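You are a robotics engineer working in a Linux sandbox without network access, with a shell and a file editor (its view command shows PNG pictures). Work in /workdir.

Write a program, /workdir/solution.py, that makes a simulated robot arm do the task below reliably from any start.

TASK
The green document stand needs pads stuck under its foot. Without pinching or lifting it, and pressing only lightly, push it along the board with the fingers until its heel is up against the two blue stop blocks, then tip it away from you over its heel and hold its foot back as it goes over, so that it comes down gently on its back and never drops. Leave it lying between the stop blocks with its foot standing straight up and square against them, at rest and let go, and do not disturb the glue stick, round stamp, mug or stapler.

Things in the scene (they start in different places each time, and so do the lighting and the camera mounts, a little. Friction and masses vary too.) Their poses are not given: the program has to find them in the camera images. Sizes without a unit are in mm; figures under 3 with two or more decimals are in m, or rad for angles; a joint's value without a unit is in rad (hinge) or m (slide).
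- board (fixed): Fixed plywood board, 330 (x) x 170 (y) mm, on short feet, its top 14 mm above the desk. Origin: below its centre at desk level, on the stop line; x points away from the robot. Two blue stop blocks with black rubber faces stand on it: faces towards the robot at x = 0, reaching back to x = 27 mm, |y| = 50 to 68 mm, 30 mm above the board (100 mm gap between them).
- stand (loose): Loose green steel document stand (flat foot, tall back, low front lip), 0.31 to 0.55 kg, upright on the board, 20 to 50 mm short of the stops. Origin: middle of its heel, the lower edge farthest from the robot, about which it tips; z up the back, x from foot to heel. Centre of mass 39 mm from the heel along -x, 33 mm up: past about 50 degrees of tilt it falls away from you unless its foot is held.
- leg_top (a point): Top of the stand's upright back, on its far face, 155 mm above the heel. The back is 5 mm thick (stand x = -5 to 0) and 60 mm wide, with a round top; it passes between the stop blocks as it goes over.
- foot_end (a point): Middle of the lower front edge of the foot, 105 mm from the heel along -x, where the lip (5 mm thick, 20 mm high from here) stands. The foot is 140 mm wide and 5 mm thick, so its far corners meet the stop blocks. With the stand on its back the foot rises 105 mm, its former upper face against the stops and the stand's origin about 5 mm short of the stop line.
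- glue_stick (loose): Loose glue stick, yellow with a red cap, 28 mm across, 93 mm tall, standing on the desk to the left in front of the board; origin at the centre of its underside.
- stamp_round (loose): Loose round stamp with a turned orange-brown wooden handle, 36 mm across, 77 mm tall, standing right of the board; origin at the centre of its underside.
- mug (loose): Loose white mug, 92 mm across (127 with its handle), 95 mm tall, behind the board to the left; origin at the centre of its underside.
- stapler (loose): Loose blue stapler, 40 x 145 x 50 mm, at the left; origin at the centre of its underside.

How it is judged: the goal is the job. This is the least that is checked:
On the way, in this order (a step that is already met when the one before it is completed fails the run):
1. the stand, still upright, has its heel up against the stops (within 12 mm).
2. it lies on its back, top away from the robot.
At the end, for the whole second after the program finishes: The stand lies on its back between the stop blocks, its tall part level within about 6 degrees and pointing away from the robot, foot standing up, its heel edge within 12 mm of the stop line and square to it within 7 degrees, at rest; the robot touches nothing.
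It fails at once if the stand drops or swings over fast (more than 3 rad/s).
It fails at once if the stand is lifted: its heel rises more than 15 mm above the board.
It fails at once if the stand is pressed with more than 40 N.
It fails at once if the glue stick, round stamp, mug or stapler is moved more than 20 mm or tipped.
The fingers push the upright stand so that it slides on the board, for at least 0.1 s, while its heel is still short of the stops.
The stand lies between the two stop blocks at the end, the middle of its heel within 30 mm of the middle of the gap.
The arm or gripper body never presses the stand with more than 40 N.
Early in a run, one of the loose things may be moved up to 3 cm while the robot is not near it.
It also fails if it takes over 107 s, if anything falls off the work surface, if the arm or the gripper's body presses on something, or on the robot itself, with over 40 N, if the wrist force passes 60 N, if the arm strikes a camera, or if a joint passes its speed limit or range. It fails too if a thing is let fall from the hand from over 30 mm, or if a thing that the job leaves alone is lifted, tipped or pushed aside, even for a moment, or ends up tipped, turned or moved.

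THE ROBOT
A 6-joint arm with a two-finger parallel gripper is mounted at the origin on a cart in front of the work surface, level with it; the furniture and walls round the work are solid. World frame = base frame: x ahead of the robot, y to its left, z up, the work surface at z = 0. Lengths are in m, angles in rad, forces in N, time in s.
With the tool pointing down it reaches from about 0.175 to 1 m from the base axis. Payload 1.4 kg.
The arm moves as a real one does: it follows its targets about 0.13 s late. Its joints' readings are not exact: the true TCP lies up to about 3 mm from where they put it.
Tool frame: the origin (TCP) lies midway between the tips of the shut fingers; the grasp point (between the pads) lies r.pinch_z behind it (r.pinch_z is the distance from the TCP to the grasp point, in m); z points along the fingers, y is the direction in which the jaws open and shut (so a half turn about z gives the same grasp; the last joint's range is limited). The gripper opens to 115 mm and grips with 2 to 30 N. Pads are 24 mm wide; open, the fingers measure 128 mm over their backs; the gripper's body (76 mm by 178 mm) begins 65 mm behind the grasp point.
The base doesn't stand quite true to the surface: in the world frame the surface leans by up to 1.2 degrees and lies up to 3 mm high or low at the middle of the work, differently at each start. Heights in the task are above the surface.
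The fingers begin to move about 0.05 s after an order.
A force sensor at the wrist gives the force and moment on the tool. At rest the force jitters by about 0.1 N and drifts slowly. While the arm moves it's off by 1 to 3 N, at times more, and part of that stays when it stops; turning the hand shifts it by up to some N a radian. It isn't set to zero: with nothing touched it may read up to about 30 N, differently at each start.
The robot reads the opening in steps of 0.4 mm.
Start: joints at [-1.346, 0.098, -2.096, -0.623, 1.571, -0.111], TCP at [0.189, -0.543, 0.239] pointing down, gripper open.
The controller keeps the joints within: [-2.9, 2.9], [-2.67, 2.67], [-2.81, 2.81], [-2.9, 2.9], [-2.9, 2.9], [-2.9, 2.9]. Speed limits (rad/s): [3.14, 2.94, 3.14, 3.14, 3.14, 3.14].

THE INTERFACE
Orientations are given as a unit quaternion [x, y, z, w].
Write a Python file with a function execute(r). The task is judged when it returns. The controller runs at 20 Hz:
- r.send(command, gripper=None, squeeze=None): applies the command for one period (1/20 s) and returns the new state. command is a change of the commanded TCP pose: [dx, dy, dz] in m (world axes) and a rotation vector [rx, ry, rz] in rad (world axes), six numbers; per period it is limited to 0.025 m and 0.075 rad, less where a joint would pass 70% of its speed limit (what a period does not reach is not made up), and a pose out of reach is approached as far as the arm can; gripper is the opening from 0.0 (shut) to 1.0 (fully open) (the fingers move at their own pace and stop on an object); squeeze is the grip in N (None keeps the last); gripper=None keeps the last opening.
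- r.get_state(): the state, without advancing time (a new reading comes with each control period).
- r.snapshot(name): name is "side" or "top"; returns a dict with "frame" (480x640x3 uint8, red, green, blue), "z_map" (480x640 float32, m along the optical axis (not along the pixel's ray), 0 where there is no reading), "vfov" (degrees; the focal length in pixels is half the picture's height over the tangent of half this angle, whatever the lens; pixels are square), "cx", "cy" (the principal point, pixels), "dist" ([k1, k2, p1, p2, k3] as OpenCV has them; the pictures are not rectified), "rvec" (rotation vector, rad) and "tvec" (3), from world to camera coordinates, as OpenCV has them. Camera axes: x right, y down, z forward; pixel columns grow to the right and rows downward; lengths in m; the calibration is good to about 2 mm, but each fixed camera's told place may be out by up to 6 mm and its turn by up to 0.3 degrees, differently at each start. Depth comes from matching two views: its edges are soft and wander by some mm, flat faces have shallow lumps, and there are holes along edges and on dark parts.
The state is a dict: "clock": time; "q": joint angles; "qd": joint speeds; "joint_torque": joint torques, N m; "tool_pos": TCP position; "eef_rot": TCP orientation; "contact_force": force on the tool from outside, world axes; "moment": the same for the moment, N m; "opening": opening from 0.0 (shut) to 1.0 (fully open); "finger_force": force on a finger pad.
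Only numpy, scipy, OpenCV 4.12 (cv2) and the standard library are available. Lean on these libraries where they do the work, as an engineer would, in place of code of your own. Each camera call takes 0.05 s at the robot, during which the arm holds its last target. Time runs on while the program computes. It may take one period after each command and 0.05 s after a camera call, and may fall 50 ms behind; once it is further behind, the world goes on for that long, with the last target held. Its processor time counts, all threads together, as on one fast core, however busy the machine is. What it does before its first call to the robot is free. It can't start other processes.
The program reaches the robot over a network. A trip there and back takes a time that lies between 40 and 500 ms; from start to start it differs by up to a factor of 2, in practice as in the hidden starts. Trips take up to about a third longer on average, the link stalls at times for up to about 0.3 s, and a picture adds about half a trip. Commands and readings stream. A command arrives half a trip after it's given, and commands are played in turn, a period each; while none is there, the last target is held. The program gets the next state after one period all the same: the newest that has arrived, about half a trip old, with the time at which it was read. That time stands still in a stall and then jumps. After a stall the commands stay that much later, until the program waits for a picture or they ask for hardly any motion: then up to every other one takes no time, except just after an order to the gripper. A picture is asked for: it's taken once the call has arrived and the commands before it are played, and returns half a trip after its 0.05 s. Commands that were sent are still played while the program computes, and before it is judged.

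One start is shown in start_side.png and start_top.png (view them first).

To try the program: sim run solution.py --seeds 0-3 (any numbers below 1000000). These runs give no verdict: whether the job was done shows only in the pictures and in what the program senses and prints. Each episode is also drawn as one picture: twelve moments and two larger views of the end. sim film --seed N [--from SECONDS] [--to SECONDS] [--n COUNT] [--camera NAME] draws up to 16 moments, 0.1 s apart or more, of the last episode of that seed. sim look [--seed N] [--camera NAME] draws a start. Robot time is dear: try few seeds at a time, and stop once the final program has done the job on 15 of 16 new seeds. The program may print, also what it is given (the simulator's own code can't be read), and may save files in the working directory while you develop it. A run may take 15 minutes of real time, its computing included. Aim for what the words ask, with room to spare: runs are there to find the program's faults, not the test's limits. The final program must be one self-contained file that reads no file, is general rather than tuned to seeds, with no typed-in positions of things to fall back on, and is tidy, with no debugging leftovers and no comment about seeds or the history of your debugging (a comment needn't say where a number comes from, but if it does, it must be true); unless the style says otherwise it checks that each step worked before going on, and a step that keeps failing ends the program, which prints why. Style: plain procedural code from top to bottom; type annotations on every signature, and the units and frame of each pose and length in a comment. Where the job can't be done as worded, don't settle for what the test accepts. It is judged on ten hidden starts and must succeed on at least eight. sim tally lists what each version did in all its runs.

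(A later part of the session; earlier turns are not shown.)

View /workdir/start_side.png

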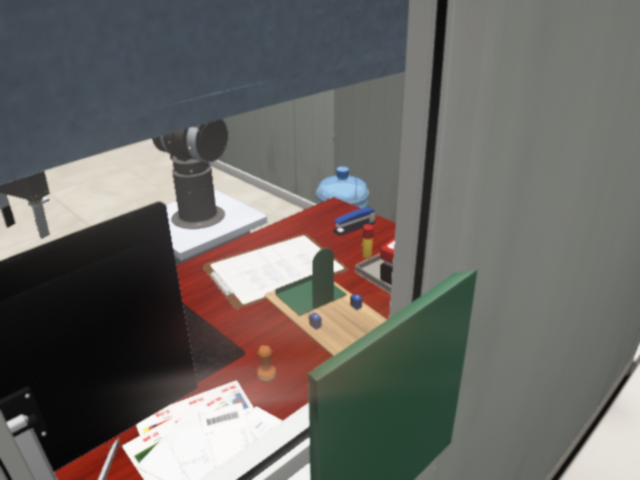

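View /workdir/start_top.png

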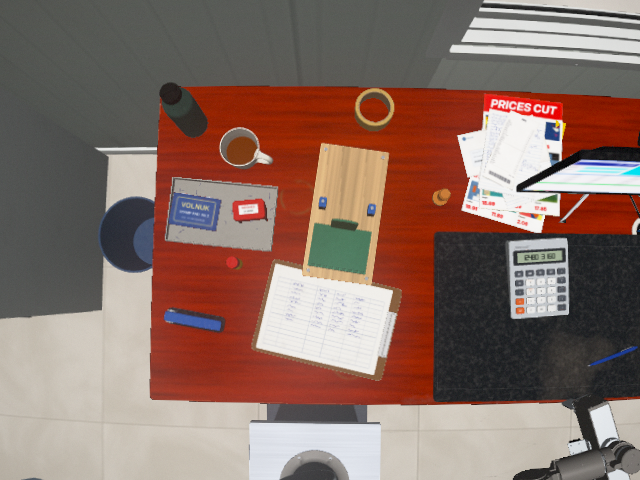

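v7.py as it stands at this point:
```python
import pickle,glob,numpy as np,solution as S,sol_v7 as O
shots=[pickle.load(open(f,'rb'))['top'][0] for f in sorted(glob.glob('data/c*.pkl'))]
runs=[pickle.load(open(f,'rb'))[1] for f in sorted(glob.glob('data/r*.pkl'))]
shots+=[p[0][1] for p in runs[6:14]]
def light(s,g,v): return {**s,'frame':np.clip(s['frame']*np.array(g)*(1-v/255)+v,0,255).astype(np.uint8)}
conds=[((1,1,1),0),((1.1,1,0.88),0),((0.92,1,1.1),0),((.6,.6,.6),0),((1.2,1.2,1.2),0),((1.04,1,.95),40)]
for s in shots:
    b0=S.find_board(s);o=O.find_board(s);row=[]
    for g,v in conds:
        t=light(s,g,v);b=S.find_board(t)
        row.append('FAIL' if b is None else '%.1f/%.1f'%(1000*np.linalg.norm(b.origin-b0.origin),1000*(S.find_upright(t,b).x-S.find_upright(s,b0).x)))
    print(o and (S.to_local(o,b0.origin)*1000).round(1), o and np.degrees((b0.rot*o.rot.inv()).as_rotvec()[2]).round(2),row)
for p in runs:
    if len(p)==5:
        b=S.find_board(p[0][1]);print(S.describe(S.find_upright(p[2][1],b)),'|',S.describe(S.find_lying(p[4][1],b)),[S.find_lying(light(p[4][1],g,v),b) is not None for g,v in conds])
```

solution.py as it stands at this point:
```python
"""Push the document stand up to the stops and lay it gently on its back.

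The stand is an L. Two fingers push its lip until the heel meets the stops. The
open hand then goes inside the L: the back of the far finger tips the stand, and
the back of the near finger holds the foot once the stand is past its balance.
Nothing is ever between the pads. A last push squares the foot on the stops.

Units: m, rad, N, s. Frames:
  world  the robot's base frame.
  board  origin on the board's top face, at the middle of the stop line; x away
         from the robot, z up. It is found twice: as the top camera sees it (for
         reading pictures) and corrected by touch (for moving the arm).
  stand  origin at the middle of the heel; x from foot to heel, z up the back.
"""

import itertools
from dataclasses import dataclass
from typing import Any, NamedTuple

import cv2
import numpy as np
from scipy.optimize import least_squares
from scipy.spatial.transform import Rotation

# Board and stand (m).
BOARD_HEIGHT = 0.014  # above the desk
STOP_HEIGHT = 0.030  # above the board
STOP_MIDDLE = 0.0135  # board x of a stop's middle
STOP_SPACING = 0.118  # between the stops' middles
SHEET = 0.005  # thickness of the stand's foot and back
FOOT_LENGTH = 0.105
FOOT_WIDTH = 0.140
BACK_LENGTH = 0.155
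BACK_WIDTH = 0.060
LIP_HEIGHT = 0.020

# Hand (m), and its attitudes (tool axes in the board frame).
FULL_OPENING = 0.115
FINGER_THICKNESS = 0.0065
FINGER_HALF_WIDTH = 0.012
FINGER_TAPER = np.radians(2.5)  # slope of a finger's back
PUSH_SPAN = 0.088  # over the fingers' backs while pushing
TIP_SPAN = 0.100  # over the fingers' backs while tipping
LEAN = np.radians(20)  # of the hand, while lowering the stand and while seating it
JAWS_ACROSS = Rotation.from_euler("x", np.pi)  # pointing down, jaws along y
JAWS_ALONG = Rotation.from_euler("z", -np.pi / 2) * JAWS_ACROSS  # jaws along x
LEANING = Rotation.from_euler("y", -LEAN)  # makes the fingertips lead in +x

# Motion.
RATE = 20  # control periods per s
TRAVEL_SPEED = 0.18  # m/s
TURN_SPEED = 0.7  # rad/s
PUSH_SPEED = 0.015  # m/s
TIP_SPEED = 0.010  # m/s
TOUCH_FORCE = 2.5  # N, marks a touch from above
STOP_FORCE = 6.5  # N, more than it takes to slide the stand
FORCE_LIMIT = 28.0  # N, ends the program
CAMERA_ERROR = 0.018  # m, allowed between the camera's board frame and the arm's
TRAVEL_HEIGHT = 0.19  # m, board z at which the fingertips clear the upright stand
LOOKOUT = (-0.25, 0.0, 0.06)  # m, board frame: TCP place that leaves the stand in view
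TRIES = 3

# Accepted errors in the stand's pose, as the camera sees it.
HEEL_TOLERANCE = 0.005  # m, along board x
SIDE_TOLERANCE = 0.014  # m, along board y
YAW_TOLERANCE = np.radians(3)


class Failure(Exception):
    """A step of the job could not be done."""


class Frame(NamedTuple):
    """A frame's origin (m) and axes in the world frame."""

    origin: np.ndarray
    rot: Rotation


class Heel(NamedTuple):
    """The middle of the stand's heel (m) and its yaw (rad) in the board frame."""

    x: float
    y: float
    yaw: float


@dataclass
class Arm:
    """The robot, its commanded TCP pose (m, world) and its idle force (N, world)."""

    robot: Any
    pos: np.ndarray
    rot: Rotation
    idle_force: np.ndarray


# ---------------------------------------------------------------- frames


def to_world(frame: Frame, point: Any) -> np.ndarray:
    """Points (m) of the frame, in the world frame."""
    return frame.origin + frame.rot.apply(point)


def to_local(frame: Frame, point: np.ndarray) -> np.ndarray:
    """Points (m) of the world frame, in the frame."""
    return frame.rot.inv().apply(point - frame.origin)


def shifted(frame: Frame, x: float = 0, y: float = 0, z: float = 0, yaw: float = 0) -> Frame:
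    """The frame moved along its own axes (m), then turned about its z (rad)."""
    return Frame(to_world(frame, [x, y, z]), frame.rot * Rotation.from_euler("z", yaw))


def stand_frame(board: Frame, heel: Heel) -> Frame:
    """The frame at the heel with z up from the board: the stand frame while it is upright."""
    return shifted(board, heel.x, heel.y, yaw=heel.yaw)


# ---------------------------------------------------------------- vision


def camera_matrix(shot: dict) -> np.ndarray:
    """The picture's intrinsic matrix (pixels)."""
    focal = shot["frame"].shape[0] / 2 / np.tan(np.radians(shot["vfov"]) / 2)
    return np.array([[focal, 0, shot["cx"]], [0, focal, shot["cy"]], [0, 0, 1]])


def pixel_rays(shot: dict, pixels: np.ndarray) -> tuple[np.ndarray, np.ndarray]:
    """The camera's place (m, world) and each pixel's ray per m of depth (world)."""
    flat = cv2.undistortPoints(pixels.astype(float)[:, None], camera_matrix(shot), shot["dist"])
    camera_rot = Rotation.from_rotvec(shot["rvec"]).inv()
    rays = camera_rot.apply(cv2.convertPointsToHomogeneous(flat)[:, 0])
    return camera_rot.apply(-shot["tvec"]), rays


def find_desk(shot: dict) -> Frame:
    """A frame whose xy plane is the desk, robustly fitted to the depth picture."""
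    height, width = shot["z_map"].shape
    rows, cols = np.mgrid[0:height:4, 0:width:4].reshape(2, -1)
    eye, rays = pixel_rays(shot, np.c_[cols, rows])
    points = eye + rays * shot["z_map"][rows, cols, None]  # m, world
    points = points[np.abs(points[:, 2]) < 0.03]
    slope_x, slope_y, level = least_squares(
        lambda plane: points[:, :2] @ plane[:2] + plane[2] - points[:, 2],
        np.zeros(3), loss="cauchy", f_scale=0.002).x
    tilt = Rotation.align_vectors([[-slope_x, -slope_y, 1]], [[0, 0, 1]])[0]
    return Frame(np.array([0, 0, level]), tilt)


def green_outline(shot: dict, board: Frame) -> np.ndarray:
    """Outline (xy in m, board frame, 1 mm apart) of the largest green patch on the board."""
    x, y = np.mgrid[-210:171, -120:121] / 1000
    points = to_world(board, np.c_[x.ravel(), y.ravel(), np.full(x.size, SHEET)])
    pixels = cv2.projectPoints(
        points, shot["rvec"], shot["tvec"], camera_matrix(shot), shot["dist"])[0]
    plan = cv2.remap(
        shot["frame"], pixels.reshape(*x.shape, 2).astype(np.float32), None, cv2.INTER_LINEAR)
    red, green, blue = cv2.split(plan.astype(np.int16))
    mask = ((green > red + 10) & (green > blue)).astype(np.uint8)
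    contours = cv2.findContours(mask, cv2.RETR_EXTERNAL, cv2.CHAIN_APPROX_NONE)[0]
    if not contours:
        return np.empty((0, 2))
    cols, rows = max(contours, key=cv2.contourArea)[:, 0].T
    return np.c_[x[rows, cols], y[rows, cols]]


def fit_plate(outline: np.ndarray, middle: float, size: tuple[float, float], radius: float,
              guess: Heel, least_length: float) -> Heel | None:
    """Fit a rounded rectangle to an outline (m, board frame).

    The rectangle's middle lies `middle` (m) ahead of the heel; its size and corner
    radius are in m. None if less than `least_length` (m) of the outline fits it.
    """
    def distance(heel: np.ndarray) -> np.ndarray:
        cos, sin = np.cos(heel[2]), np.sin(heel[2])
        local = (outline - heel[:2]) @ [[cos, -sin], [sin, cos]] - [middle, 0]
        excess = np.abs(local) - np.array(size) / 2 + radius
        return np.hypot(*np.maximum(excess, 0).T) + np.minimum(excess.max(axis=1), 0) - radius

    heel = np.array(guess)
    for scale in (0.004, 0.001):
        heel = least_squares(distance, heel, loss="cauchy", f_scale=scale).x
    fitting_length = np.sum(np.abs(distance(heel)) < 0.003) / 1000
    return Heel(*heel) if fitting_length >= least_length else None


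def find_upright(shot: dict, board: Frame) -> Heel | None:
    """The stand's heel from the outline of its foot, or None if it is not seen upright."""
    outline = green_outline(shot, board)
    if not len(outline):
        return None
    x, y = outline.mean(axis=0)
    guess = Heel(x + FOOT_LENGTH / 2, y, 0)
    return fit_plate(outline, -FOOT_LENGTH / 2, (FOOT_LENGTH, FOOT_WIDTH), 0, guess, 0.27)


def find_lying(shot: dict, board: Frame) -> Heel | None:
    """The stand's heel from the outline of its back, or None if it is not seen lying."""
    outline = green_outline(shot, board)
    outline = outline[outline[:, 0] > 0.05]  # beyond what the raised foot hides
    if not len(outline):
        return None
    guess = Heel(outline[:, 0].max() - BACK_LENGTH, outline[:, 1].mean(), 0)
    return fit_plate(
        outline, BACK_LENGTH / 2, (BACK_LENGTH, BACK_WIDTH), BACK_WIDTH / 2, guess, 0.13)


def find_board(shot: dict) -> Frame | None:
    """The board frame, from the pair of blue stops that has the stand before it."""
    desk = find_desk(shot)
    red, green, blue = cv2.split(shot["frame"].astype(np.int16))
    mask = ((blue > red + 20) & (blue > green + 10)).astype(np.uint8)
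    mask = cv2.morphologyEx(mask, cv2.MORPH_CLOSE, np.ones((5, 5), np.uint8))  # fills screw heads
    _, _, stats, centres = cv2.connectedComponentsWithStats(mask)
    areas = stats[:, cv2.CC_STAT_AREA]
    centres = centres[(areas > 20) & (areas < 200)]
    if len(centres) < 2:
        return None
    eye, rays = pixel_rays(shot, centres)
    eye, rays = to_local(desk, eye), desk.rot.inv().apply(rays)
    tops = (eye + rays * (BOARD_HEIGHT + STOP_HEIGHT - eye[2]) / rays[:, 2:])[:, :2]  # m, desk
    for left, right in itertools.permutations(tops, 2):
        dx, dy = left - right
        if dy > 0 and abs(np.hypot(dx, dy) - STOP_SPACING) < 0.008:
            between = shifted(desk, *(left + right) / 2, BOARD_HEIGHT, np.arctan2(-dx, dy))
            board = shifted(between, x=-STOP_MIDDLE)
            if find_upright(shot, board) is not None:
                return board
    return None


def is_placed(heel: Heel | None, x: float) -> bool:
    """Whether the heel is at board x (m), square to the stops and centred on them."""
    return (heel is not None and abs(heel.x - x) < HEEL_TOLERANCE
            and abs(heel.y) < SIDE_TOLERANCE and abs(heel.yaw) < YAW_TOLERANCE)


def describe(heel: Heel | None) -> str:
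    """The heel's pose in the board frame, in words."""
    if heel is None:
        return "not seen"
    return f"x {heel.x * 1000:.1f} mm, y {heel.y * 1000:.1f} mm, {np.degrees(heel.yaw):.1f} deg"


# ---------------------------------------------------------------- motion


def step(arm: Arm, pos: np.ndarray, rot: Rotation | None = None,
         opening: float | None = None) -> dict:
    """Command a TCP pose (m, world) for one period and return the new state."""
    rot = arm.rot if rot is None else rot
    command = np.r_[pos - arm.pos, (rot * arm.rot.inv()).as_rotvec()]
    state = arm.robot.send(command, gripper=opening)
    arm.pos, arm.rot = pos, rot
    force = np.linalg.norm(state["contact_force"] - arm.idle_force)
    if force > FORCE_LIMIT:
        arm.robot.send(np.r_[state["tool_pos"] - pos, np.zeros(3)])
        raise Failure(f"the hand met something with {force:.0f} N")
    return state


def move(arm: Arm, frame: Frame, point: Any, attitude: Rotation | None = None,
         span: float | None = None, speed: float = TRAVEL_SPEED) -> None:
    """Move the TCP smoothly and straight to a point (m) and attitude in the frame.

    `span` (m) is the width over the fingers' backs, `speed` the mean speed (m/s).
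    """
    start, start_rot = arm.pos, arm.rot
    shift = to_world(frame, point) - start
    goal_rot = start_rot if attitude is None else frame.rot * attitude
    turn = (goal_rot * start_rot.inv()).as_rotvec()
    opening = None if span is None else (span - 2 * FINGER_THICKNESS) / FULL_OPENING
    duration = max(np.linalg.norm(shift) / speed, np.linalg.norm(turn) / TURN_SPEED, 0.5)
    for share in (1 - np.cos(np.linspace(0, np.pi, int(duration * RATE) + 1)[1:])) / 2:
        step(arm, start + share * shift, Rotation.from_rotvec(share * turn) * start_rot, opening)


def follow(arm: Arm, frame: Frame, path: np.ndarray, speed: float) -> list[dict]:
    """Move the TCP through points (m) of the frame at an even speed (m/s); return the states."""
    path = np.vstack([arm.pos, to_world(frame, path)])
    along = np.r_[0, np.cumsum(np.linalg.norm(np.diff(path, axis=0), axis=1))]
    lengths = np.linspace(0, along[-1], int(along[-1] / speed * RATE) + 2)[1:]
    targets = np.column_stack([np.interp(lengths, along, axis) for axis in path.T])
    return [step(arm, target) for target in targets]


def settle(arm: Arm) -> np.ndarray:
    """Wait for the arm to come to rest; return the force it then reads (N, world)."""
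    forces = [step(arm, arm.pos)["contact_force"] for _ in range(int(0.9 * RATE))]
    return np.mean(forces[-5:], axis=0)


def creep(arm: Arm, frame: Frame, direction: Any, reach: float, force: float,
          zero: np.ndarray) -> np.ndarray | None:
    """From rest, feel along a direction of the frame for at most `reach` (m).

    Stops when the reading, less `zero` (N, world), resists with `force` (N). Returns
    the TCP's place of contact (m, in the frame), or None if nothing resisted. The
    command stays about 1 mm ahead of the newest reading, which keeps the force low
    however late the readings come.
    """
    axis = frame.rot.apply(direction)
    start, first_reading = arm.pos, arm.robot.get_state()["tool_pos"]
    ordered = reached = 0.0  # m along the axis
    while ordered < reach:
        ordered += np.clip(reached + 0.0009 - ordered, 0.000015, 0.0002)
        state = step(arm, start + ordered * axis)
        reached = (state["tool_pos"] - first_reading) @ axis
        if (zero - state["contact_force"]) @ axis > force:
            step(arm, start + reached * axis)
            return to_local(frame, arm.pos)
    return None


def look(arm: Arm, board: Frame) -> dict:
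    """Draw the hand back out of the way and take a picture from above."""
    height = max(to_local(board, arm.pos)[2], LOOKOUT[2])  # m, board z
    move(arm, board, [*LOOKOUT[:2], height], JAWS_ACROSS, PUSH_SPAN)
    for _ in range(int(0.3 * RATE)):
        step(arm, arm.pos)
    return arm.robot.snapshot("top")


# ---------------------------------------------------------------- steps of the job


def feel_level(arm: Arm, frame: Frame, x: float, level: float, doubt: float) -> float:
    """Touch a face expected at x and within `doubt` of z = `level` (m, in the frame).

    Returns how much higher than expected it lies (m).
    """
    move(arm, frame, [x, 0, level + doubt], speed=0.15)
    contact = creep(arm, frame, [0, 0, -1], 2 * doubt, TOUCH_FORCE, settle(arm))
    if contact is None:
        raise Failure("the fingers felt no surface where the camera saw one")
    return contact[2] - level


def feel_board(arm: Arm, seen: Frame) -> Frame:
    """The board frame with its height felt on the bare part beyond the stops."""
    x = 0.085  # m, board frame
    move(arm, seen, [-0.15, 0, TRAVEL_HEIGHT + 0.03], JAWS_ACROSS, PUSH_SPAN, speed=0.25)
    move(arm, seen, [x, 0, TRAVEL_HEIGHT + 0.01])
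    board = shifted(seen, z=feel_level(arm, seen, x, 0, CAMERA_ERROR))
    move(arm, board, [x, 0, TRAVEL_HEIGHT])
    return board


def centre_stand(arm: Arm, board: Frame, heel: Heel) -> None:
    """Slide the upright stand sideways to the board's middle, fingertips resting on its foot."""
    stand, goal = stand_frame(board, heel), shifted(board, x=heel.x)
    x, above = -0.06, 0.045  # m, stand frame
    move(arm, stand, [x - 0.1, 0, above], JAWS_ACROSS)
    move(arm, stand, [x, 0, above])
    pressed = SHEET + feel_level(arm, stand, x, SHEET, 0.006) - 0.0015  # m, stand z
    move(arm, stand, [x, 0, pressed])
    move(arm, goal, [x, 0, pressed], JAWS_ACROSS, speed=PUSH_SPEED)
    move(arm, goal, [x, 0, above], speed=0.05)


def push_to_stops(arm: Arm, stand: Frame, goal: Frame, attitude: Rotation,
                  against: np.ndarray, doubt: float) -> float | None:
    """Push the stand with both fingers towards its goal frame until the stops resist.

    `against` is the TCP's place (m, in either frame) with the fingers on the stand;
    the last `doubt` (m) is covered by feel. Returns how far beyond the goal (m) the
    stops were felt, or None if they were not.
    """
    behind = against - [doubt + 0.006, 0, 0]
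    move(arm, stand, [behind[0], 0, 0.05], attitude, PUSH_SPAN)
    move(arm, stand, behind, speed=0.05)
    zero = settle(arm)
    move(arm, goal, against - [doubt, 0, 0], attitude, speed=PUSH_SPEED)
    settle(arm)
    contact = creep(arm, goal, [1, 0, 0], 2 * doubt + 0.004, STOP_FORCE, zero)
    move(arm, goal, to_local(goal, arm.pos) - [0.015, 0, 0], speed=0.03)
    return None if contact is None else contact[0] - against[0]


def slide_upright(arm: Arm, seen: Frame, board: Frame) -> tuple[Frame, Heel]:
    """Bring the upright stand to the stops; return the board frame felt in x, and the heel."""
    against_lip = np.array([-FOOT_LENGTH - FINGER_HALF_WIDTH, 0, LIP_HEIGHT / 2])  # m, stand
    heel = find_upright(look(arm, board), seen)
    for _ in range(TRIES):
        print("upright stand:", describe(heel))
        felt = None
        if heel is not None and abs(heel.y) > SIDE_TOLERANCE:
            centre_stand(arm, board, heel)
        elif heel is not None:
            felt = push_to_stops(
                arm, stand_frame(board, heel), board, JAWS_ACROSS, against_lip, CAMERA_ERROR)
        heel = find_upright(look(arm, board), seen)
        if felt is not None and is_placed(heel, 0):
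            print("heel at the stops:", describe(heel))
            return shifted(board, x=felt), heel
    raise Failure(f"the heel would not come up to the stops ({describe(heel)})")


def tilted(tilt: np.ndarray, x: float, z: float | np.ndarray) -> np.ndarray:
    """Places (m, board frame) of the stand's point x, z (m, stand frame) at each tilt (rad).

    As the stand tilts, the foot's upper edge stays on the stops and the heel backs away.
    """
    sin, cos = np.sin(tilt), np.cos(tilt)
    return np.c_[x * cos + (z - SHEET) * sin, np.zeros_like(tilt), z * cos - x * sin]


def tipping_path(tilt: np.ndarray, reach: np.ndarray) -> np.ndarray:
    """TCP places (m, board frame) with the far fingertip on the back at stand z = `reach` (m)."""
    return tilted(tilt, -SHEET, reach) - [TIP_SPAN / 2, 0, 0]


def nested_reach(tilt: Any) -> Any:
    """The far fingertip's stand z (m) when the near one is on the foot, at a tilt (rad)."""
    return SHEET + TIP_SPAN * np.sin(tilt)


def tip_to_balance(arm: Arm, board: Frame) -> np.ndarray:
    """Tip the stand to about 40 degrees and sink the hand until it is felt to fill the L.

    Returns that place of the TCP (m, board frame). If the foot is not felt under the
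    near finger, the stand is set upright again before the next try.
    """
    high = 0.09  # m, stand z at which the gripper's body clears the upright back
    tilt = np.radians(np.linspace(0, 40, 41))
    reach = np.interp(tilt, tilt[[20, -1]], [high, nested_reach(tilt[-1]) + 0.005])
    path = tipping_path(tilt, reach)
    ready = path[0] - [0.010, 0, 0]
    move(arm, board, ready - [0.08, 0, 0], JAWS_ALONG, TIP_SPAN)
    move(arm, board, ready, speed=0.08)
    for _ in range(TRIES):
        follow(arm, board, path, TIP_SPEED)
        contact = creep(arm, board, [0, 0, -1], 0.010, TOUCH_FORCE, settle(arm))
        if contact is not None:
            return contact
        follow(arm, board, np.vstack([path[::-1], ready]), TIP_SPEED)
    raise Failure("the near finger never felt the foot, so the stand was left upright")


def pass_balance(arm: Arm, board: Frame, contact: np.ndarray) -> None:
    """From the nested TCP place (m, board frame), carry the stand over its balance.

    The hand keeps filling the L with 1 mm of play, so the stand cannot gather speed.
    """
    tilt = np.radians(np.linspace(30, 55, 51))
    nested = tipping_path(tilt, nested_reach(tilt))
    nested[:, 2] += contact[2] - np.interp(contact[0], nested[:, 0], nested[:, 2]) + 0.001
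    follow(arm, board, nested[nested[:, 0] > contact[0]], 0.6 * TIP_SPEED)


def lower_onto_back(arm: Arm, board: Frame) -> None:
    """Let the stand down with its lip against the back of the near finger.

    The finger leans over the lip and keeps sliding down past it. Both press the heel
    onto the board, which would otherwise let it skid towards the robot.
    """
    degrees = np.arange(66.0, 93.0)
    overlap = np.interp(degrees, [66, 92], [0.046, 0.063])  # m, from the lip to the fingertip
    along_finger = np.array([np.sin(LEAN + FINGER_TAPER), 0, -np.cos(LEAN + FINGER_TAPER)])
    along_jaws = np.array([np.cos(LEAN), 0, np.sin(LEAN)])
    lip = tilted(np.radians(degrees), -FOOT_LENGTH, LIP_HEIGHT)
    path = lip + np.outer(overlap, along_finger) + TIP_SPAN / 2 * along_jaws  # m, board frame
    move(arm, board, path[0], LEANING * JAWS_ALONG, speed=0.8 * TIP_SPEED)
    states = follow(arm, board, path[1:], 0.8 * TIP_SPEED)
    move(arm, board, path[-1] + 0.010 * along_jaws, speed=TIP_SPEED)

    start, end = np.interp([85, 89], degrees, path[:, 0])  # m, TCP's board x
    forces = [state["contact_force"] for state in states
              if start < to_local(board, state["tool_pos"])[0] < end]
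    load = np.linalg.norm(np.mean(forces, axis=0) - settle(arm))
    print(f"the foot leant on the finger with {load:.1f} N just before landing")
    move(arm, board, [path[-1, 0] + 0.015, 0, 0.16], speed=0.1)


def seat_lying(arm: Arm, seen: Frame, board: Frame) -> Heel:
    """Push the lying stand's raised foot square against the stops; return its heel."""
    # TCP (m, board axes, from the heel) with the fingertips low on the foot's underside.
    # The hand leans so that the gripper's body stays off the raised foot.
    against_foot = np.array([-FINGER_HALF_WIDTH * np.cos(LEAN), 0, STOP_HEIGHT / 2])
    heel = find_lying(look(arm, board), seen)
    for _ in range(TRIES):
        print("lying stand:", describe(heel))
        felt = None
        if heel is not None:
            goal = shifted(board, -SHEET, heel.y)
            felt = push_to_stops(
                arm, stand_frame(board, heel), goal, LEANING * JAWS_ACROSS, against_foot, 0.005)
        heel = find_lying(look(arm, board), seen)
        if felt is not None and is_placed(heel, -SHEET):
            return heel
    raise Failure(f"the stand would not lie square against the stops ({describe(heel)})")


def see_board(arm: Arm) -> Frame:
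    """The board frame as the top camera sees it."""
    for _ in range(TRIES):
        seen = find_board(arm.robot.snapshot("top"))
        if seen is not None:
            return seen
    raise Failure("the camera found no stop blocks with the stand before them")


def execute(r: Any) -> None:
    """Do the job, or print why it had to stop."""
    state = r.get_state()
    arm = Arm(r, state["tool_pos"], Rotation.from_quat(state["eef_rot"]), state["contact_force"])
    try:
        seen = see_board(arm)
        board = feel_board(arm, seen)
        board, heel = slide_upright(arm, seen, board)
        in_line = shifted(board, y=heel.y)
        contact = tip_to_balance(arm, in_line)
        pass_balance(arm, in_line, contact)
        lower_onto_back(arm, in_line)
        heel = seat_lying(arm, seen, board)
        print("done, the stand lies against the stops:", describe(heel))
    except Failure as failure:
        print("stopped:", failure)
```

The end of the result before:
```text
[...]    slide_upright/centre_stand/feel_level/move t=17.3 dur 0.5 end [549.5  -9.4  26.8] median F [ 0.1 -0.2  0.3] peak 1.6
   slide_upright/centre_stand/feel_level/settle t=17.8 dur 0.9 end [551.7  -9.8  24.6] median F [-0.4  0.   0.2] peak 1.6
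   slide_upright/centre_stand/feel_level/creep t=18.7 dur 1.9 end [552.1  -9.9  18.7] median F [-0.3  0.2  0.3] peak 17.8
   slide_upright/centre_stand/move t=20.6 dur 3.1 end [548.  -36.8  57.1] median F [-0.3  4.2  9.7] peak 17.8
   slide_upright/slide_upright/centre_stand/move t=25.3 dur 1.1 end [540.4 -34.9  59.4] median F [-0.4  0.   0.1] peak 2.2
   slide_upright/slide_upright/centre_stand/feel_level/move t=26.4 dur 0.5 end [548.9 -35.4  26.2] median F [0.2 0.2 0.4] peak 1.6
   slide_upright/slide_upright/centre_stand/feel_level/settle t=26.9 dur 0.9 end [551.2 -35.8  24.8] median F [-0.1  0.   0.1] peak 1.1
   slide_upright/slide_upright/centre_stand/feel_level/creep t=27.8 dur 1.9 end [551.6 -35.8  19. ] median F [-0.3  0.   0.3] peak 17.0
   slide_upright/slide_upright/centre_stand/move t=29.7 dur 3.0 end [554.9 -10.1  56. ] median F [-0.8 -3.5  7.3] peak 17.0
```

```bash
cd /workdir; cat > v8.py <<'E'
import pickle,glob,numpy as np,solution as S,cv2
np.set_printoptions(linewidth=200)
s=pickle.load(open(sorted(glob.glob('data/c*.pkl'))[-1],'rb'))['top'][0]
f=s['frame'].astype(int);print(f[203,345:352],f[240,380],f[180,370]);print((f[...,2]-f[...,0])[194:210,342:355])
def light(s,g,v): return {**s,'frame':np.clip(s['frame']*np.array(g)*(1-v/255)+v,0,255).astype(np.uint8)}
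b=S.find_board(s)
for g,v in [((1,1,1),0),((1.1,1,0.88),0),((.6,.6,.6),0),((1.04,1,.95),40)]:
    t=light(s,g,v);print(S.find_upright(t,b),len(S.green_outline(t,b)))
E
python3 v8.py
```

```text
[[ 87  92 130]
 [ 93 119 185]
 [ 90 117 181]
 [ 90 117 182]
 [ 90 115 186]
 [ 94 119 188]
 [ 98 120 185]] [ 94 139 107] [248 223 156]
[[ -96  -95  -93  -93  -92  -93  -94  -94  -90  -91  -90  -91  -92]
 [ -98  -94  -93  -92  -91  -94  -93  -94  -94  -91  -91  -89  -91]
 [ -98  -95  -93  -87  -73  -68  -51  -42  -36  -76  -91  -89  -90]
 [-100  -96  -84   18   53   58   85   90   94   -4  -91  -91  -92]
 [ -96  -96  -16   76   88   63   69   78   94   44  -89  -90  -90]
 [ -99  -97  -20   70   85   12   19   32   93   68  -90  -87  -91]
 [ -98  -98  -25   64   83    1    0    6   92   76  -97  -88  -92]
 [ -97  -98  -44   57   86   30   25   17   94   80  -91  -88  -90]
 [ -98  -97  -54   53   92   79   73   69   95   79  -74  -89  -91]
 [ -98  -97  -48   43   92   91   92   96   94   87  -41  -87  -91]
 [ -97  -97  -71   28   93   92   95   95   97   89  -33  -88  -89]
 [ -96  -99  -84    8   77   76   77   72   61   45  -72  -88  -90]
 [ -98  -97  -96  -14   22   21   15   11   -7  -28  -95  -89  -90]
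 [ -95  -97  -97  -55  -37  -39  -41  -39  -38  -40  -94  -87  -88]
 [ -97  -96  -97  -69  -39  -45  -46  -59  -59  -62  -96  -88  -88]
 [ -96  -98  -98  -98  -97  -98  -97  -98  -98  -96  -88  -90  -88]]
Heel(x=np.float64(-0.0440799424423773), y=np.float64(-0.006042334067373763), yaw=np.float64(0.018054171896019152)) 471
None 467
None 471
None 471
```

```bash
cd /workdir; cat >> v8.py <<'E'
im=np.zeros((400,1000,3),np.uint8)
for k,(g,v) in enumerate([((1,1,1),0),((1.1,1,0.88),0),((.6,.6,.6),0)]):
    o=S.green_outline(light(s,g,v),b);x,y=o.mean(0)
    h=S.fit_plate(o,-.0525,(.105,.14),0,S.Heel(x+.0525,y,0),0);print(h,x,y,o.min(0),o.max(0))
    for p in o: im[int(-p[0]*2000),int(160+330*k-p[1]*2000)]=255
cv2.imwrite('t.png',im)
E
python3 v8.py | tail -3
```

View /workdir/t.png

```text
Heel(x=np.float64(-0.0440799424423773), y=np.float64(-0.006042334067373763), yaw=np.float64(0.018054171896019152)) -0.09878343949044573 -0.0061804670912951045 [-0.151 -0.077] [-0.046  0.064]
Heel(x=np.float64(-0.0435776016151541), y=np.float64(-0.0032513998987177633), yaw=np.float64(0.018150160699757223)) -0.0988543897216271 -0.006156316916488229 [-0.15  -0.076] [-0.047  0.063]
Heel(x=np.float64(-0.04375627615840444), y=np.float64(-0.003646894135568946), yaw=np.float64(0.018135127304745265)) -0.09883439490445836 -0.006203821656050956 [-0.15  -0.077] [-0.047  0.063]
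```

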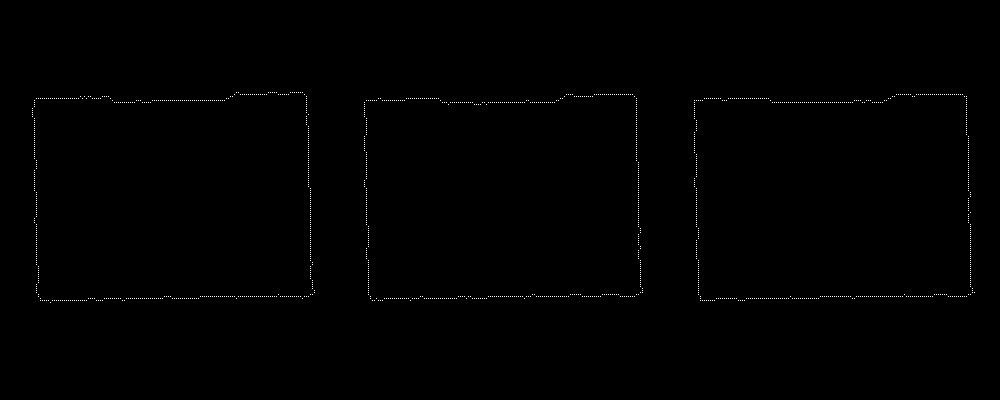

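```bash
cd /workdir; python3 - <<'E'
s=open('solution.py').read()
a=s.index("    The rectangle's middle lies");b=s.index('def find_upright')
s=s[:a]+'''    The rectangle's middle lies `middle` (m) ahead of the heel; its size and corner
    radius are in m. The light decides how far inside the true edge the outline runs,
    so that inset is fitted too. None if less than `least_length` (m) of the outline fits.
    """
    def distance(fit: np.ndarray) -> np.ndarray:
        x, y, yaw, inset = fit
        cos, sin = np.cos(yaw), np.sin(yaw)
        local = (outline - [x, y]) @ [[cos, -sin], [sin, cos]] - [middle, 0]
        excess = np.abs(local) - np.array(size) / 2 + radius
        outside = np.hypot(*np.maximum(excess, 0).T) + np.minimum(excess.max(axis=1), 0)
        return outside - radius + inset

    fit = np.r_[guess, 0]
    for scale in (0.004, 0.0015):
        fit = least_squares(distance, fit, loss="cauchy", f_scale=scale).x
    fitting_length = np.sum(np.abs(distance(fit)) < 0.003) / 1000
    return Heel(*fit[:3]) if fitting_length >= least_length and abs(fit[3]) < 0.004 else None


'''+s[b:]
open('solution.py','w').write(s)
E
python3 v7.py;  awk 'length>100' solution.py
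```

```text
[ 1.  -0.1  0. ] -0.26 ['0.0/0.0', '0.0/-0.0', '0.1/0.0', '0.1/-0.2', '0.1/0.1', '0.1/-0.0']
[ 1.  -0.4 -0. ] -0.08 ['0.0/0.0', '0.1/0.0', '0.2/0.1', '0.0/-0.0', '0.0/0.3', '0.0/-0.1']
[ 1.  -0.2 -0. ] -0.1 ['0.0/0.0', '0.2/0.3', '0.3/-0.0', '0.2/0.0', '0.1/-0.0', '0.2/0.2']
[ 0.3 -0.2 -0. ] 0.15 ['0.0/0.0', '0.5/-0.5', '0.4/-0.3', '0.5/-0.5', '0.1/-0.1', '0.4/-0.4']
None None ['0.0/0.0', '0.3/-0.3', '0.1/0.1', '0.2/-0.3', '0.2/-0.1', '0.2/-0.3']
[ 0.8 -0.4  0. ] -0.13 ['0.0/0.0', '0.1/-0.2', '0.2/0.3', '0.1/-0.3', '0.1/-0.1', '0.1/0.0']
[ 0.4 -0.   0. ] -0.51 ['0.0/0.0', '0.2/-0.2', '0.3/-0.1', '0.1/-0.3', '0.1/-0.1', '0.1/-0.3']
[ 1.1 -0.2  0. ] -0.26 ['0.0/0.0', '0.2/0.1', '0.2/-0.1', '0.2/-0.1', '0.1/0.1', '0.2/-0.0']
[ 1.1 -0.2  0. ] 0.16 ['0.0/0.0', '0.3/0.2', '0.2/-0.1', '0.1/0.1', '0.1/-0.1', '0.3/0.2']
[ 1.2 -0.5  0. ] -0.15 ['0.0/0.0', '0.2/0.2', '0.2/0.1', '0.1/-0.0', '0.1/0.1', '0.1/0.0']
[ 0.6 -0.1 -0. ] 0.13 ['0.0/0.0', '0.1/-0.0', '0.2/0.0', '0.1/-0.0', '0.0/0.0', '0.1/-0.0']
[ 0.9 -0.1 -0. ] -0.07 ['0.0/0.0', '0.1/0.0', '0.3/0.2', '0.2/-0.1', '0.1/-0.0', '0.1/-0.0']
[ 0.3 -0.1  0. ] 0.54 ['0.0/0.0', '0.1/-0.2', '0.1/-0.1', '0.2/-0.3', '0.1/-0.0', '0.2/-0.3']
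x 0.3 mm, y 3.4 mm, 0.1 deg | x -5.3 mm, y 3.4 mm, -0.1 deg [True, True, True, True, True, True]
x -0.3 mm, y 0.8 mm, 0.5 deg | x -5.6 mm, y 0.8 mm, -0.1 deg [True, True, True, True, True, True]
x 1.0 mm, y 1.1 mm, 0.1 deg | x -4.9 mm, y 1.0 mm, 0.0 deg [True, True, True, True, True, True]
x 0.5 mm, y 2.1 mm, 0.5 deg | x -5.9 mm, y 1.8 mm, 0.1 deg [True, True, True, True, True, True]
x -34.6 mm, y 27.3 mm, 0.3 deg | not seen [False, False, False, False, False, False]
x -45.7 mm, y -32.1 mm, 0.5 deg | not seen [False, False, False, False, False, False]
x 0.1 mm, y -3.9 mm, 0.2 deg | x -5.7 mm, y -4.1 mm, 0.2 deg [True, True, True, True, True, True]
x -0.1 mm, y 2.1 mm, 0.7 deg | x -5.8 mm, y 2.2 mm, 0.2 deg [True, True, True, True, True, True]
x -0.0 mm, y 6.3 mm, 0.5 deg | x -6.1 mm, y 6.3 mm, 0.1 deg [True, True, True, True, True, True]
x 0.6 mm, y 0.6 mm, -0.1 deg | x -6.2 mm, y 0.5 mm, -0.1 deg [True, True, True, True, True, True]
x -0.0 mm, y -0.3 mm, 0.6 deg | x -5.8 mm, y -0.1 mm, -0.0 deg [True, True, True, True, True, True]
x -0.4 mm, y -0.9 mm, 0.1 deg | x -6.0 mm, y -0.7 mm, -0.0 deg [True, True, True, True, True, True]
x 0.3 mm, y 3.5 mm, 0.3 deg | x -5.7 mm, y 3.3 mm, 0.2 deg [True, True, True, True, True, True]
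x -0.5 mm, y -0.1 mm, -0.0 deg | x -6.1 mm, y 0.0 mm, -0.2 deg [True, True, True, True, True, True]
x 0.3 mm, y 3.5 mm, 0.3 deg | x -5.7 mm, y 3.2 mm, 0.2 deg [True, True, True, True, True, True]
x -0.5 mm, y -0.1 mm, -0.0 deg | x -6.0 mm, y -0.1 mm, -0.1 deg [True, True, True, True, True, True]
x -0.0 mm, y 6.6 mm, 0.4 deg | x -5.9 mm, y 7.2 mm, -0.1 deg [True, True, True, True, True, True]
x -47.9 mm, y 21.6 mm, -2.8 deg | not seen [False, False, False, False, False, False]
x -37.2 mm, y -25.5 mm, 0.2 deg | not seen [False, False, False, False, False, False]
```

```bash
cd /workdir; sim run solution.py --seeds 212 | grep -v drawn; sim run solution.py --seeds 300-315 > final.txt; grep -v -e drawn -e printed: final.txt | sed 's/peaks (forces.*limit)//'; sim tally | tail -2; grep drawn final.txt | tail -1
```

```text
seed 212: ran (75.92 s, 0.45 s of it while the program computed)
  peaks (forces smoothed over 0.04 s; joint_speed as a share of its limit): {'wrist_N': 15.32, 'joint_speed': 0.4}
  printed:
    upright stand: x -46.0 mm, y -5.0 mm, 1.2 deg
    heel at the stops: x -0.8 mm, y -2.5 mm, 0.0 deg
    the foot leant on the finger with 5.1 N just before landing
    lying stand: x -6.0 mm, y -2.5 mm, -0.1 deg
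    done, the stand lies against the stops: x -5.9 mm, y -2.6 mm, -0.0 deg
1 run
seed 300: ran (75.83 s, 1.25 s of it while the program computed)
  : {'wrist_N': 14.82, 'joint_speed': 0.38}
    upright stand: x -29.6 mm, y 4.4 mm, 2.0 deg
    heel at the stops: x -0.4 mm, y 1.0 mm, 0.1 deg
    the foot leant on the finger with 6.0 N just before landing
    lying stand: x -5.4 mm, y 0.0 mm, 0.4 deg
    done, the stand lies against the stops: x -5.4 mm, y 0.0 mm, 0.4 deg
seed 301: ran (78.41 s, 1.56 s of it while the program computed)
  : {'wrist_N': 14.75, 'joint_speed': 0.41}
    upright stand: x -24.8 mm, y 2.5 mm, -4.2 deg
    heel at the stops: x 0.3 mm, y 8.2 mm, 0.2 deg
    the foot leant on the finger with 6.1 N just before landing
    lying stand: x -5.8 mm, y 8.2 mm, -0.2 deg
    done, the stand lies against the stops: x -5.8 mm, y 8.3 mm, -0.2 deg
seed 302: ran (75.68 s, 1.52 s of it while the program computed)
  : {'wrist_N': 14.4, 'joint_speed': 0.38}
    upright stand: x -44.5 mm, y -4.5 mm, 2.5 deg
    heel at the stops: x 0.6 mm, y -1.3 mm, 0.2 deg
    the foot leant on the finger with 5.0 N just before landing
    lying stand: x -5.7 mm, y -0.6 mm, 0.1 deg
    done, the stand lies against the stops: x -5.7 mm, y -0.6 mm, 0.1 deg
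seed 303: ran (75.35 s, 2.15 s of it while the program computed)
  : {'wrist_N': 14.46, 'joint_speed': 0.37}
    upright stand: x -27.0 mm, y -6.0 mm, 3.2 deg
    heel at the stops: x 0.4 mm, y -5.0 mm, 0.2 deg
    the foot leant on the finger with 5.6 N just before landing
    lying stand: x -6.1 mm, y -5.1 mm, 0.0 deg
    done, the stand lies against the stops: x -6.1 mm, y -5.1 mm, 0.1 deg
seed 304: ran (78.09 s, 0.38 s of it while the program computed)
  : {'wrist_N': 16.07, 'joint_speed': 0.38}
    upright stand: x -45.4 mm, y 4.3 mm, -4.6 deg
    heel at the stops: x -1.0 mm, y 5.5 mm, 0.2 deg
    the foot leant on the finger with 7.4 N just before landing
    lying stand: x -7.0 mm, y 5.7 mm, -0.1 deg
    done, the stand lies against the stops: x -6.9 mm, y 5.7 mm, -0.1 deg
seed 305: ran (73.22 s, 0.25 s of it while the program computed)
  : {'wrist_N': 12.82, 'joint_speed': 0.38}
    upright stand: x -47.8 mm, y 0.9 mm, -0.0 deg
    heel at the stops: x 0.5 mm, y 0.6 mm, 0.1 deg
    the foot leant on the finger with 4.7 N just before landing
    lying stand: x -5.5 mm, y 1.4 mm, -0.4 deg
    done, the stand lies against the stops: x -5.5 mm, y 1.3 mm, -0.4 deg
seed 306: ran (72.38 s, 0.91 s of it while the program computed)
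  : {'wrist_N': 13.12, 'joint_speed': 0.41}
    upright stand: x -23.2 mm, y 4.6 mm, -4.4 deg
    heel at the stops: x -0.6 mm, y 7.7 mm, 0.1 deg
    the foot leant on the finger with 8.1 N just before landing
    lying stand: x -6.9 mm, y 7.8 mm, 0.0 deg
    done, the stand lies against the stops: x -6.9 mm, y 7.8 mm, -0.0 deg
seed 307: ran (78.03 s, 0.83 s of it while the program computed)
  : {'wrist_N': 14.79, 'joint_speed': 0.4}
    upright stand: x -43.0 mm, y -5.3 mm, 3.1 deg
    heel at the stops: x 0.4 mm, y -2.9 mm, 0.1 deg
    the foot leant on the finger with 7.1 N just before landing
    lying stand: x -6.4 mm, y -3.8 mm, 0.4 deg
    done, the stand lies against the stops: x -6.4 mm, y -3.8 mm, 0.4 deg
seed 308: ran (78.29 s, 0.26 s of it while the program computed)
  : {'wrist_N': 15.61, 'joint_speed': 0.38}
    upright stand: x -42.8 mm, y -6.2 mm, 2.5 deg
    heel at the stops: x 0.4 mm, y -5.3 mm, -0.0 deg
    the foot leant on the finger with 6.1 N just before landing
    lying stand: x -6.3 mm, y -5.0 mm, -0.2 deg
    done, the stand lies against the stops: x -6.3 mm, y -5.0 mm, -0.2 deg
seed 309: ran (74.0 s, 0.16 s of it while the program computed)
  : {'wrist_N': 14.25, 'joint_speed': 0.4}
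    upright stand: x -41.8 mm, y 1.2 mm, -1.5 deg
    heel at the stops: x 0.9 mm, y 1.2 mm, 0.4 deg
    the foot leant on the finger with 6.8 N just before landing
    lying stand: x -5.7 mm, y 1.0 mm, 0.0 deg
    done, the stand lies against the stops: x -5.7 mm, y 0.9 mm, 0.1 deg
seed 310: ran (74.88 s, 0.33 s of it while the program computed)
  : {'wrist_N': 12.17, 'joint_speed': 0.38}
    upright stand: x -42.3 mm, y -3.9 mm, 1.4 deg
    heel at the stops: x 0.9 mm, y -2.3 mm, 0.1 deg
    the foot leant on the finger with 3.8 N just before landing
    lying stand: x -5.8 mm, y -2.4 mm, -0.2 deg
    done, the stand lies against the stops: x -5.8 mm, y -2.4 mm, -0.2 deg
seed 311: ran (72.57 s, 0.3 s of it while the program computed)
  : {'wrist_N': 11.59, 'joint_speed': 0.39}
    upright stand: x -46.7 mm, y 4.3 mm, -3.6 deg
    heel at the stops: x -0.5 mm, y 2.6 mm, 0.2 deg
    the foot leant on the finger with 9.0 N just before landing
    lying stand: x -6.5 mm, y 1.9 mm, 0.4 deg
    done, the stand lies against the stops: x -6.5 mm, y 2.0 mm, 0.3 deg
seed 312: ran (75.27 s, 0.37 s of it while the program computed)
  : {'wrist_N': 12.85, 'joint_speed': 0.37}
    upright stand: x -34.5 mm, y -3.6 mm, 1.2 deg
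    heel at the stops: x 0.3 mm, y -3.4 mm, 0.1 deg
    the foot leant on the finger with 4.3 N just before landing
    lying stand: x -6.0 mm, y -3.4 mm, 0.1 deg
    done, the stand lies against the stops: x -6.0 mm, y -3.5 mm, 0.2 deg
seed 313: ran (74.78 s, 0.24 s of it while the program computed)
  : {'wrist_N': 14.35, 'joint_speed': 0.38}
    upright stand: x -32.1 mm, y -2.6 mm, 1.9 deg
    heel at the stops: x 0.9 mm, y -2.0 mm, 0.1 deg
    the foot leant on the finger with 4.9 N just before landing
    lying stand: x -5.6 mm, y -2.1 mm, 0.1 deg
    done, the stand lies against the stops: x -5.6 mm, y -2.0 mm, 0.0 deg
seed 314: ran (78.63 s, 0.14 s of it while the program computed)
  : {'wrist_N': 15.32, 'joint_speed': 0.38}
    upright stand: x -46.5 mm, y -3.7 mm, -1.7 deg
    heel at the stops: x 0.1 mm, y 0.2 mm, 0.2 deg
    the foot leant on the finger with 7.2 N just before landing
    lying stand: x -6.2 mm, y -0.1 mm, 0.0 deg
    done, the stand lies against the stops: x -6.1 mm, y -0.1 mm, 0.0 deg
seed 315: ran (76.61 s, 0.2 s of it while the program computed)
  : {'wrist_N': 15.7, 'joint_speed': 0.38}
    upright stand: x -22.5 mm, y 2.8 mm, 2.6 deg
    heel at the stops: x 0.4 mm, y -1.5 mm, 0.2 deg
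    the foot leant on the finger with 7.4 N just before landing
    lying stand: x -5.6 mm, y -1.6 mm, 0.2 deg
    done, the stand lies against the stops: x -5.6 mm, y -1.6 mm, 0.2 deg
16 run
version 12, dev2.py: 2 runs, on seeds 12-13; peak wrist force 17 N, highest fall 0 mm, largest shift of a thing to be left alone 0 mm
version 13, solution.py as it stands: 17 runs, on seeds 212,300-315; peak wrist force 16 N, highest fall 0 mm, largest shift of a thing to be left alone 0 mm
seed 315 drawn, picture: /workdir/pics/film_76_315.png
```

View /workdir/pics/film_76_315.png

```bash
cd /workdir; sed -n 1,70p solution.py; mkdir -p dev_files; mv cap.py e1.py e2.py v*.py percep.py pl.py an.py tr*.py m.py wrap.py shove.py dev*.py sol_v7.py t.png s.png h.png final.txt data dev_files/; ls; sim tally | tail -1
```

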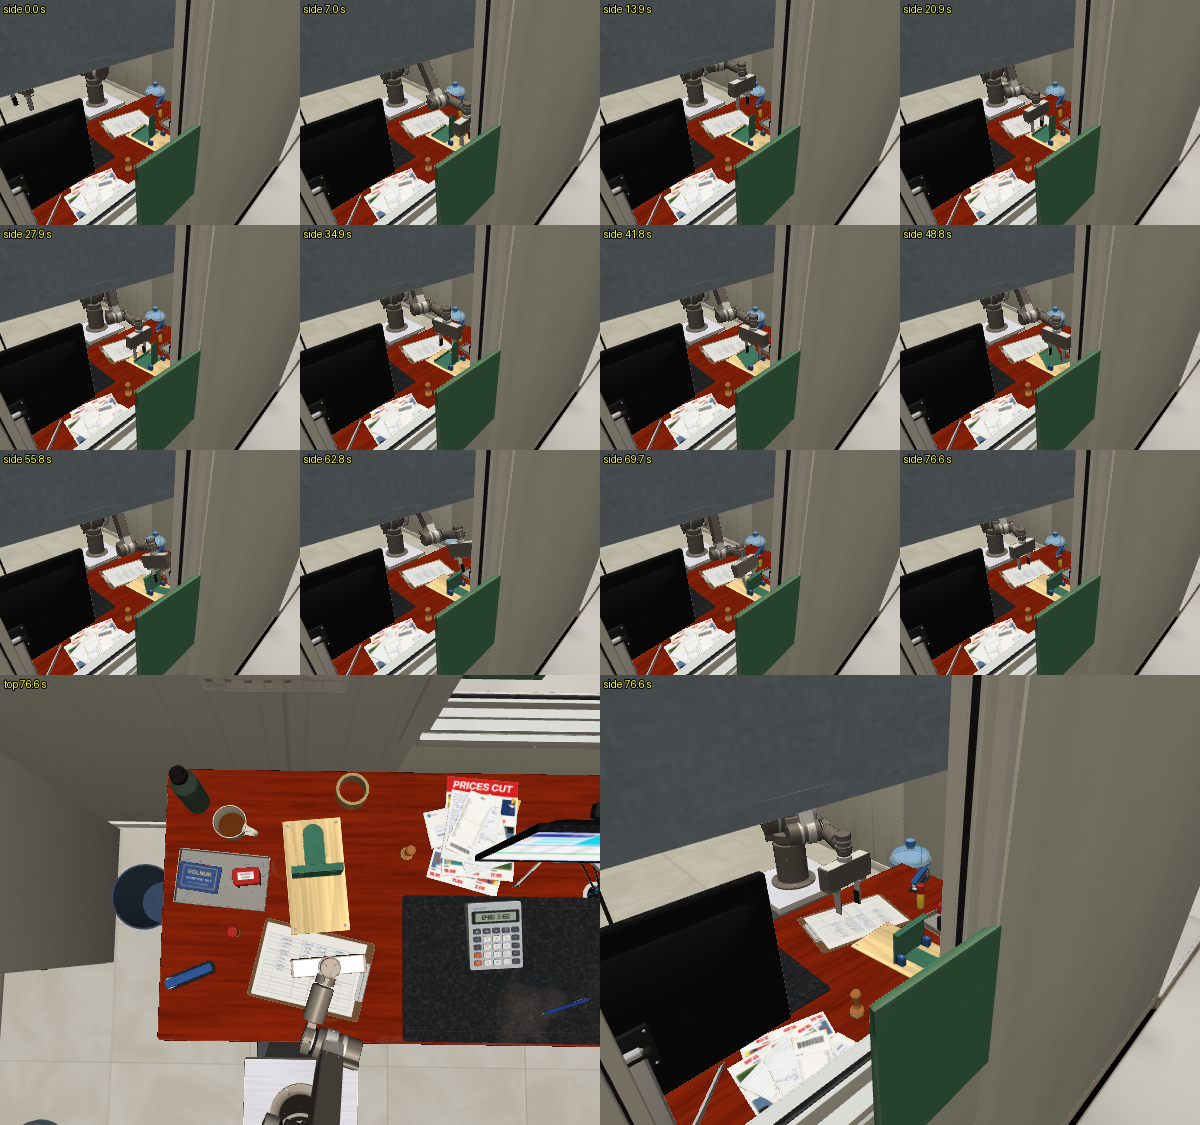

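```text
"""Push the document stand up to the stops and lay it gently on its back.

The stand is an L. Two fingers push its lip until the heel meets the stops. The
open hand then goes inside the L: the back of the far finger tips the stand, and
the back of the near finger holds the foot once the stand is past its balance.
Nothing is ever between the pads. A last push squares the foot on the stops.

Units: m, rad, N, s. Frames:
  world  the robot's base frame.
  board  origin on the board's top face, at the middle of the stop line; x away
         from the robot, z up. It is found twice: as the top camera sees it (for
         reading pictures) and corrected by touch (for moving the arm).
  stand  origin at the middle of the heel; x from foot to heel, z up the back.
"""

import itertools
from dataclasses import dataclass
from typing import Any, NamedTuple

import cv2
import numpy as np
from scipy.optimize import least_squares
from scipy.spatial.transform import Rotation

# Board and stand (m).
BOARD_HEIGHT = 0.014  # above the desk
STOP_HEIGHT = 0.030  # above the board
STOP_MIDDLE = 0.0135  # board x of a stop's middle
STOP_SPACING = 0.118  # between the stops' middles
SHEET = 0.005  # thickness of the stand's foot and back
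FOOT_LENGTH = 0.105
FOOT_WIDTH = 0.140
BACK_LENGTH = 0.155
BACK_WIDTH = 0.060
LIP_HEIGHT = 0.020

# Hand (m), and its attitudes (tool axes in the board frame).
FULL_OPENING = 0.115
FINGER_THICKNESS = 0.0065
FINGER_HALF_WIDTH = 0.012
FINGER_TAPER = np.radians(2.5)  # slope of a finger's back
PUSH_SPAN = 0.088  # over the fingers' backs while pushing
TIP_SPAN = 0.100  # over the fingers' backs while tipping
LEAN = np.radians(20)  # of the hand, while lowering the stand and while seating it
JAWS_ACROSS = Rotation.from_euler("x", np.pi)  # pointing down, jaws along y
JAWS_ALONG = Rotation.from_euler("z", -np.pi / 2) * JAWS_ACROSS  # jaws along x
LEANING = Rotation.from_euler("y", -LEAN)  # makes the fingertips lead in +x

# Motion.
RATE = 20  # control periods per s
TRAVEL_SPEED = 0.18  # m/s
TURN_SPEED = 0.7  # rad/s
PUSH_SPEED = 0.015  # m/s
TIP_SPEED = 0.010  # m/s
TOUCH_FORCE = 2.5  # N, marks a touch from above
STOP_FORCE = 6.5  # N, more than it takes to slide the stand
FORCE_LIMIT = 28.0  # N, ends the program
CAMERA_ERROR = 0.018  # m, allowed between the camera's board frame and the arm's
TRAVEL_HEIGHT = 0.19  # m, board z at which the fingertips clear the upright stand
LOOKOUT = (-0.25, 0.0, 0.06)  # m, board frame: TCP place that leaves the stand in view
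TRIES = 3

# Accepted errors in the stand's pose, as the camera sees it.
HEEL_TOLERANCE = 0.005  # m, along board x
SIDE_TOLERANCE = 0.014  # m, along board y
YAW_TOLERANCE = np.radians(3)


class Failure(Exception):
    """A step of the job could not be done."""
dev_files
pics
solution.py
start_side.png
start_top.png
version 13, solution.py as it stands: 17 runs, on seeds 212,300-315; peak wrist force 16 N, highest fall 0 mm, largest shift of a thing to be left alone 0 mm
```

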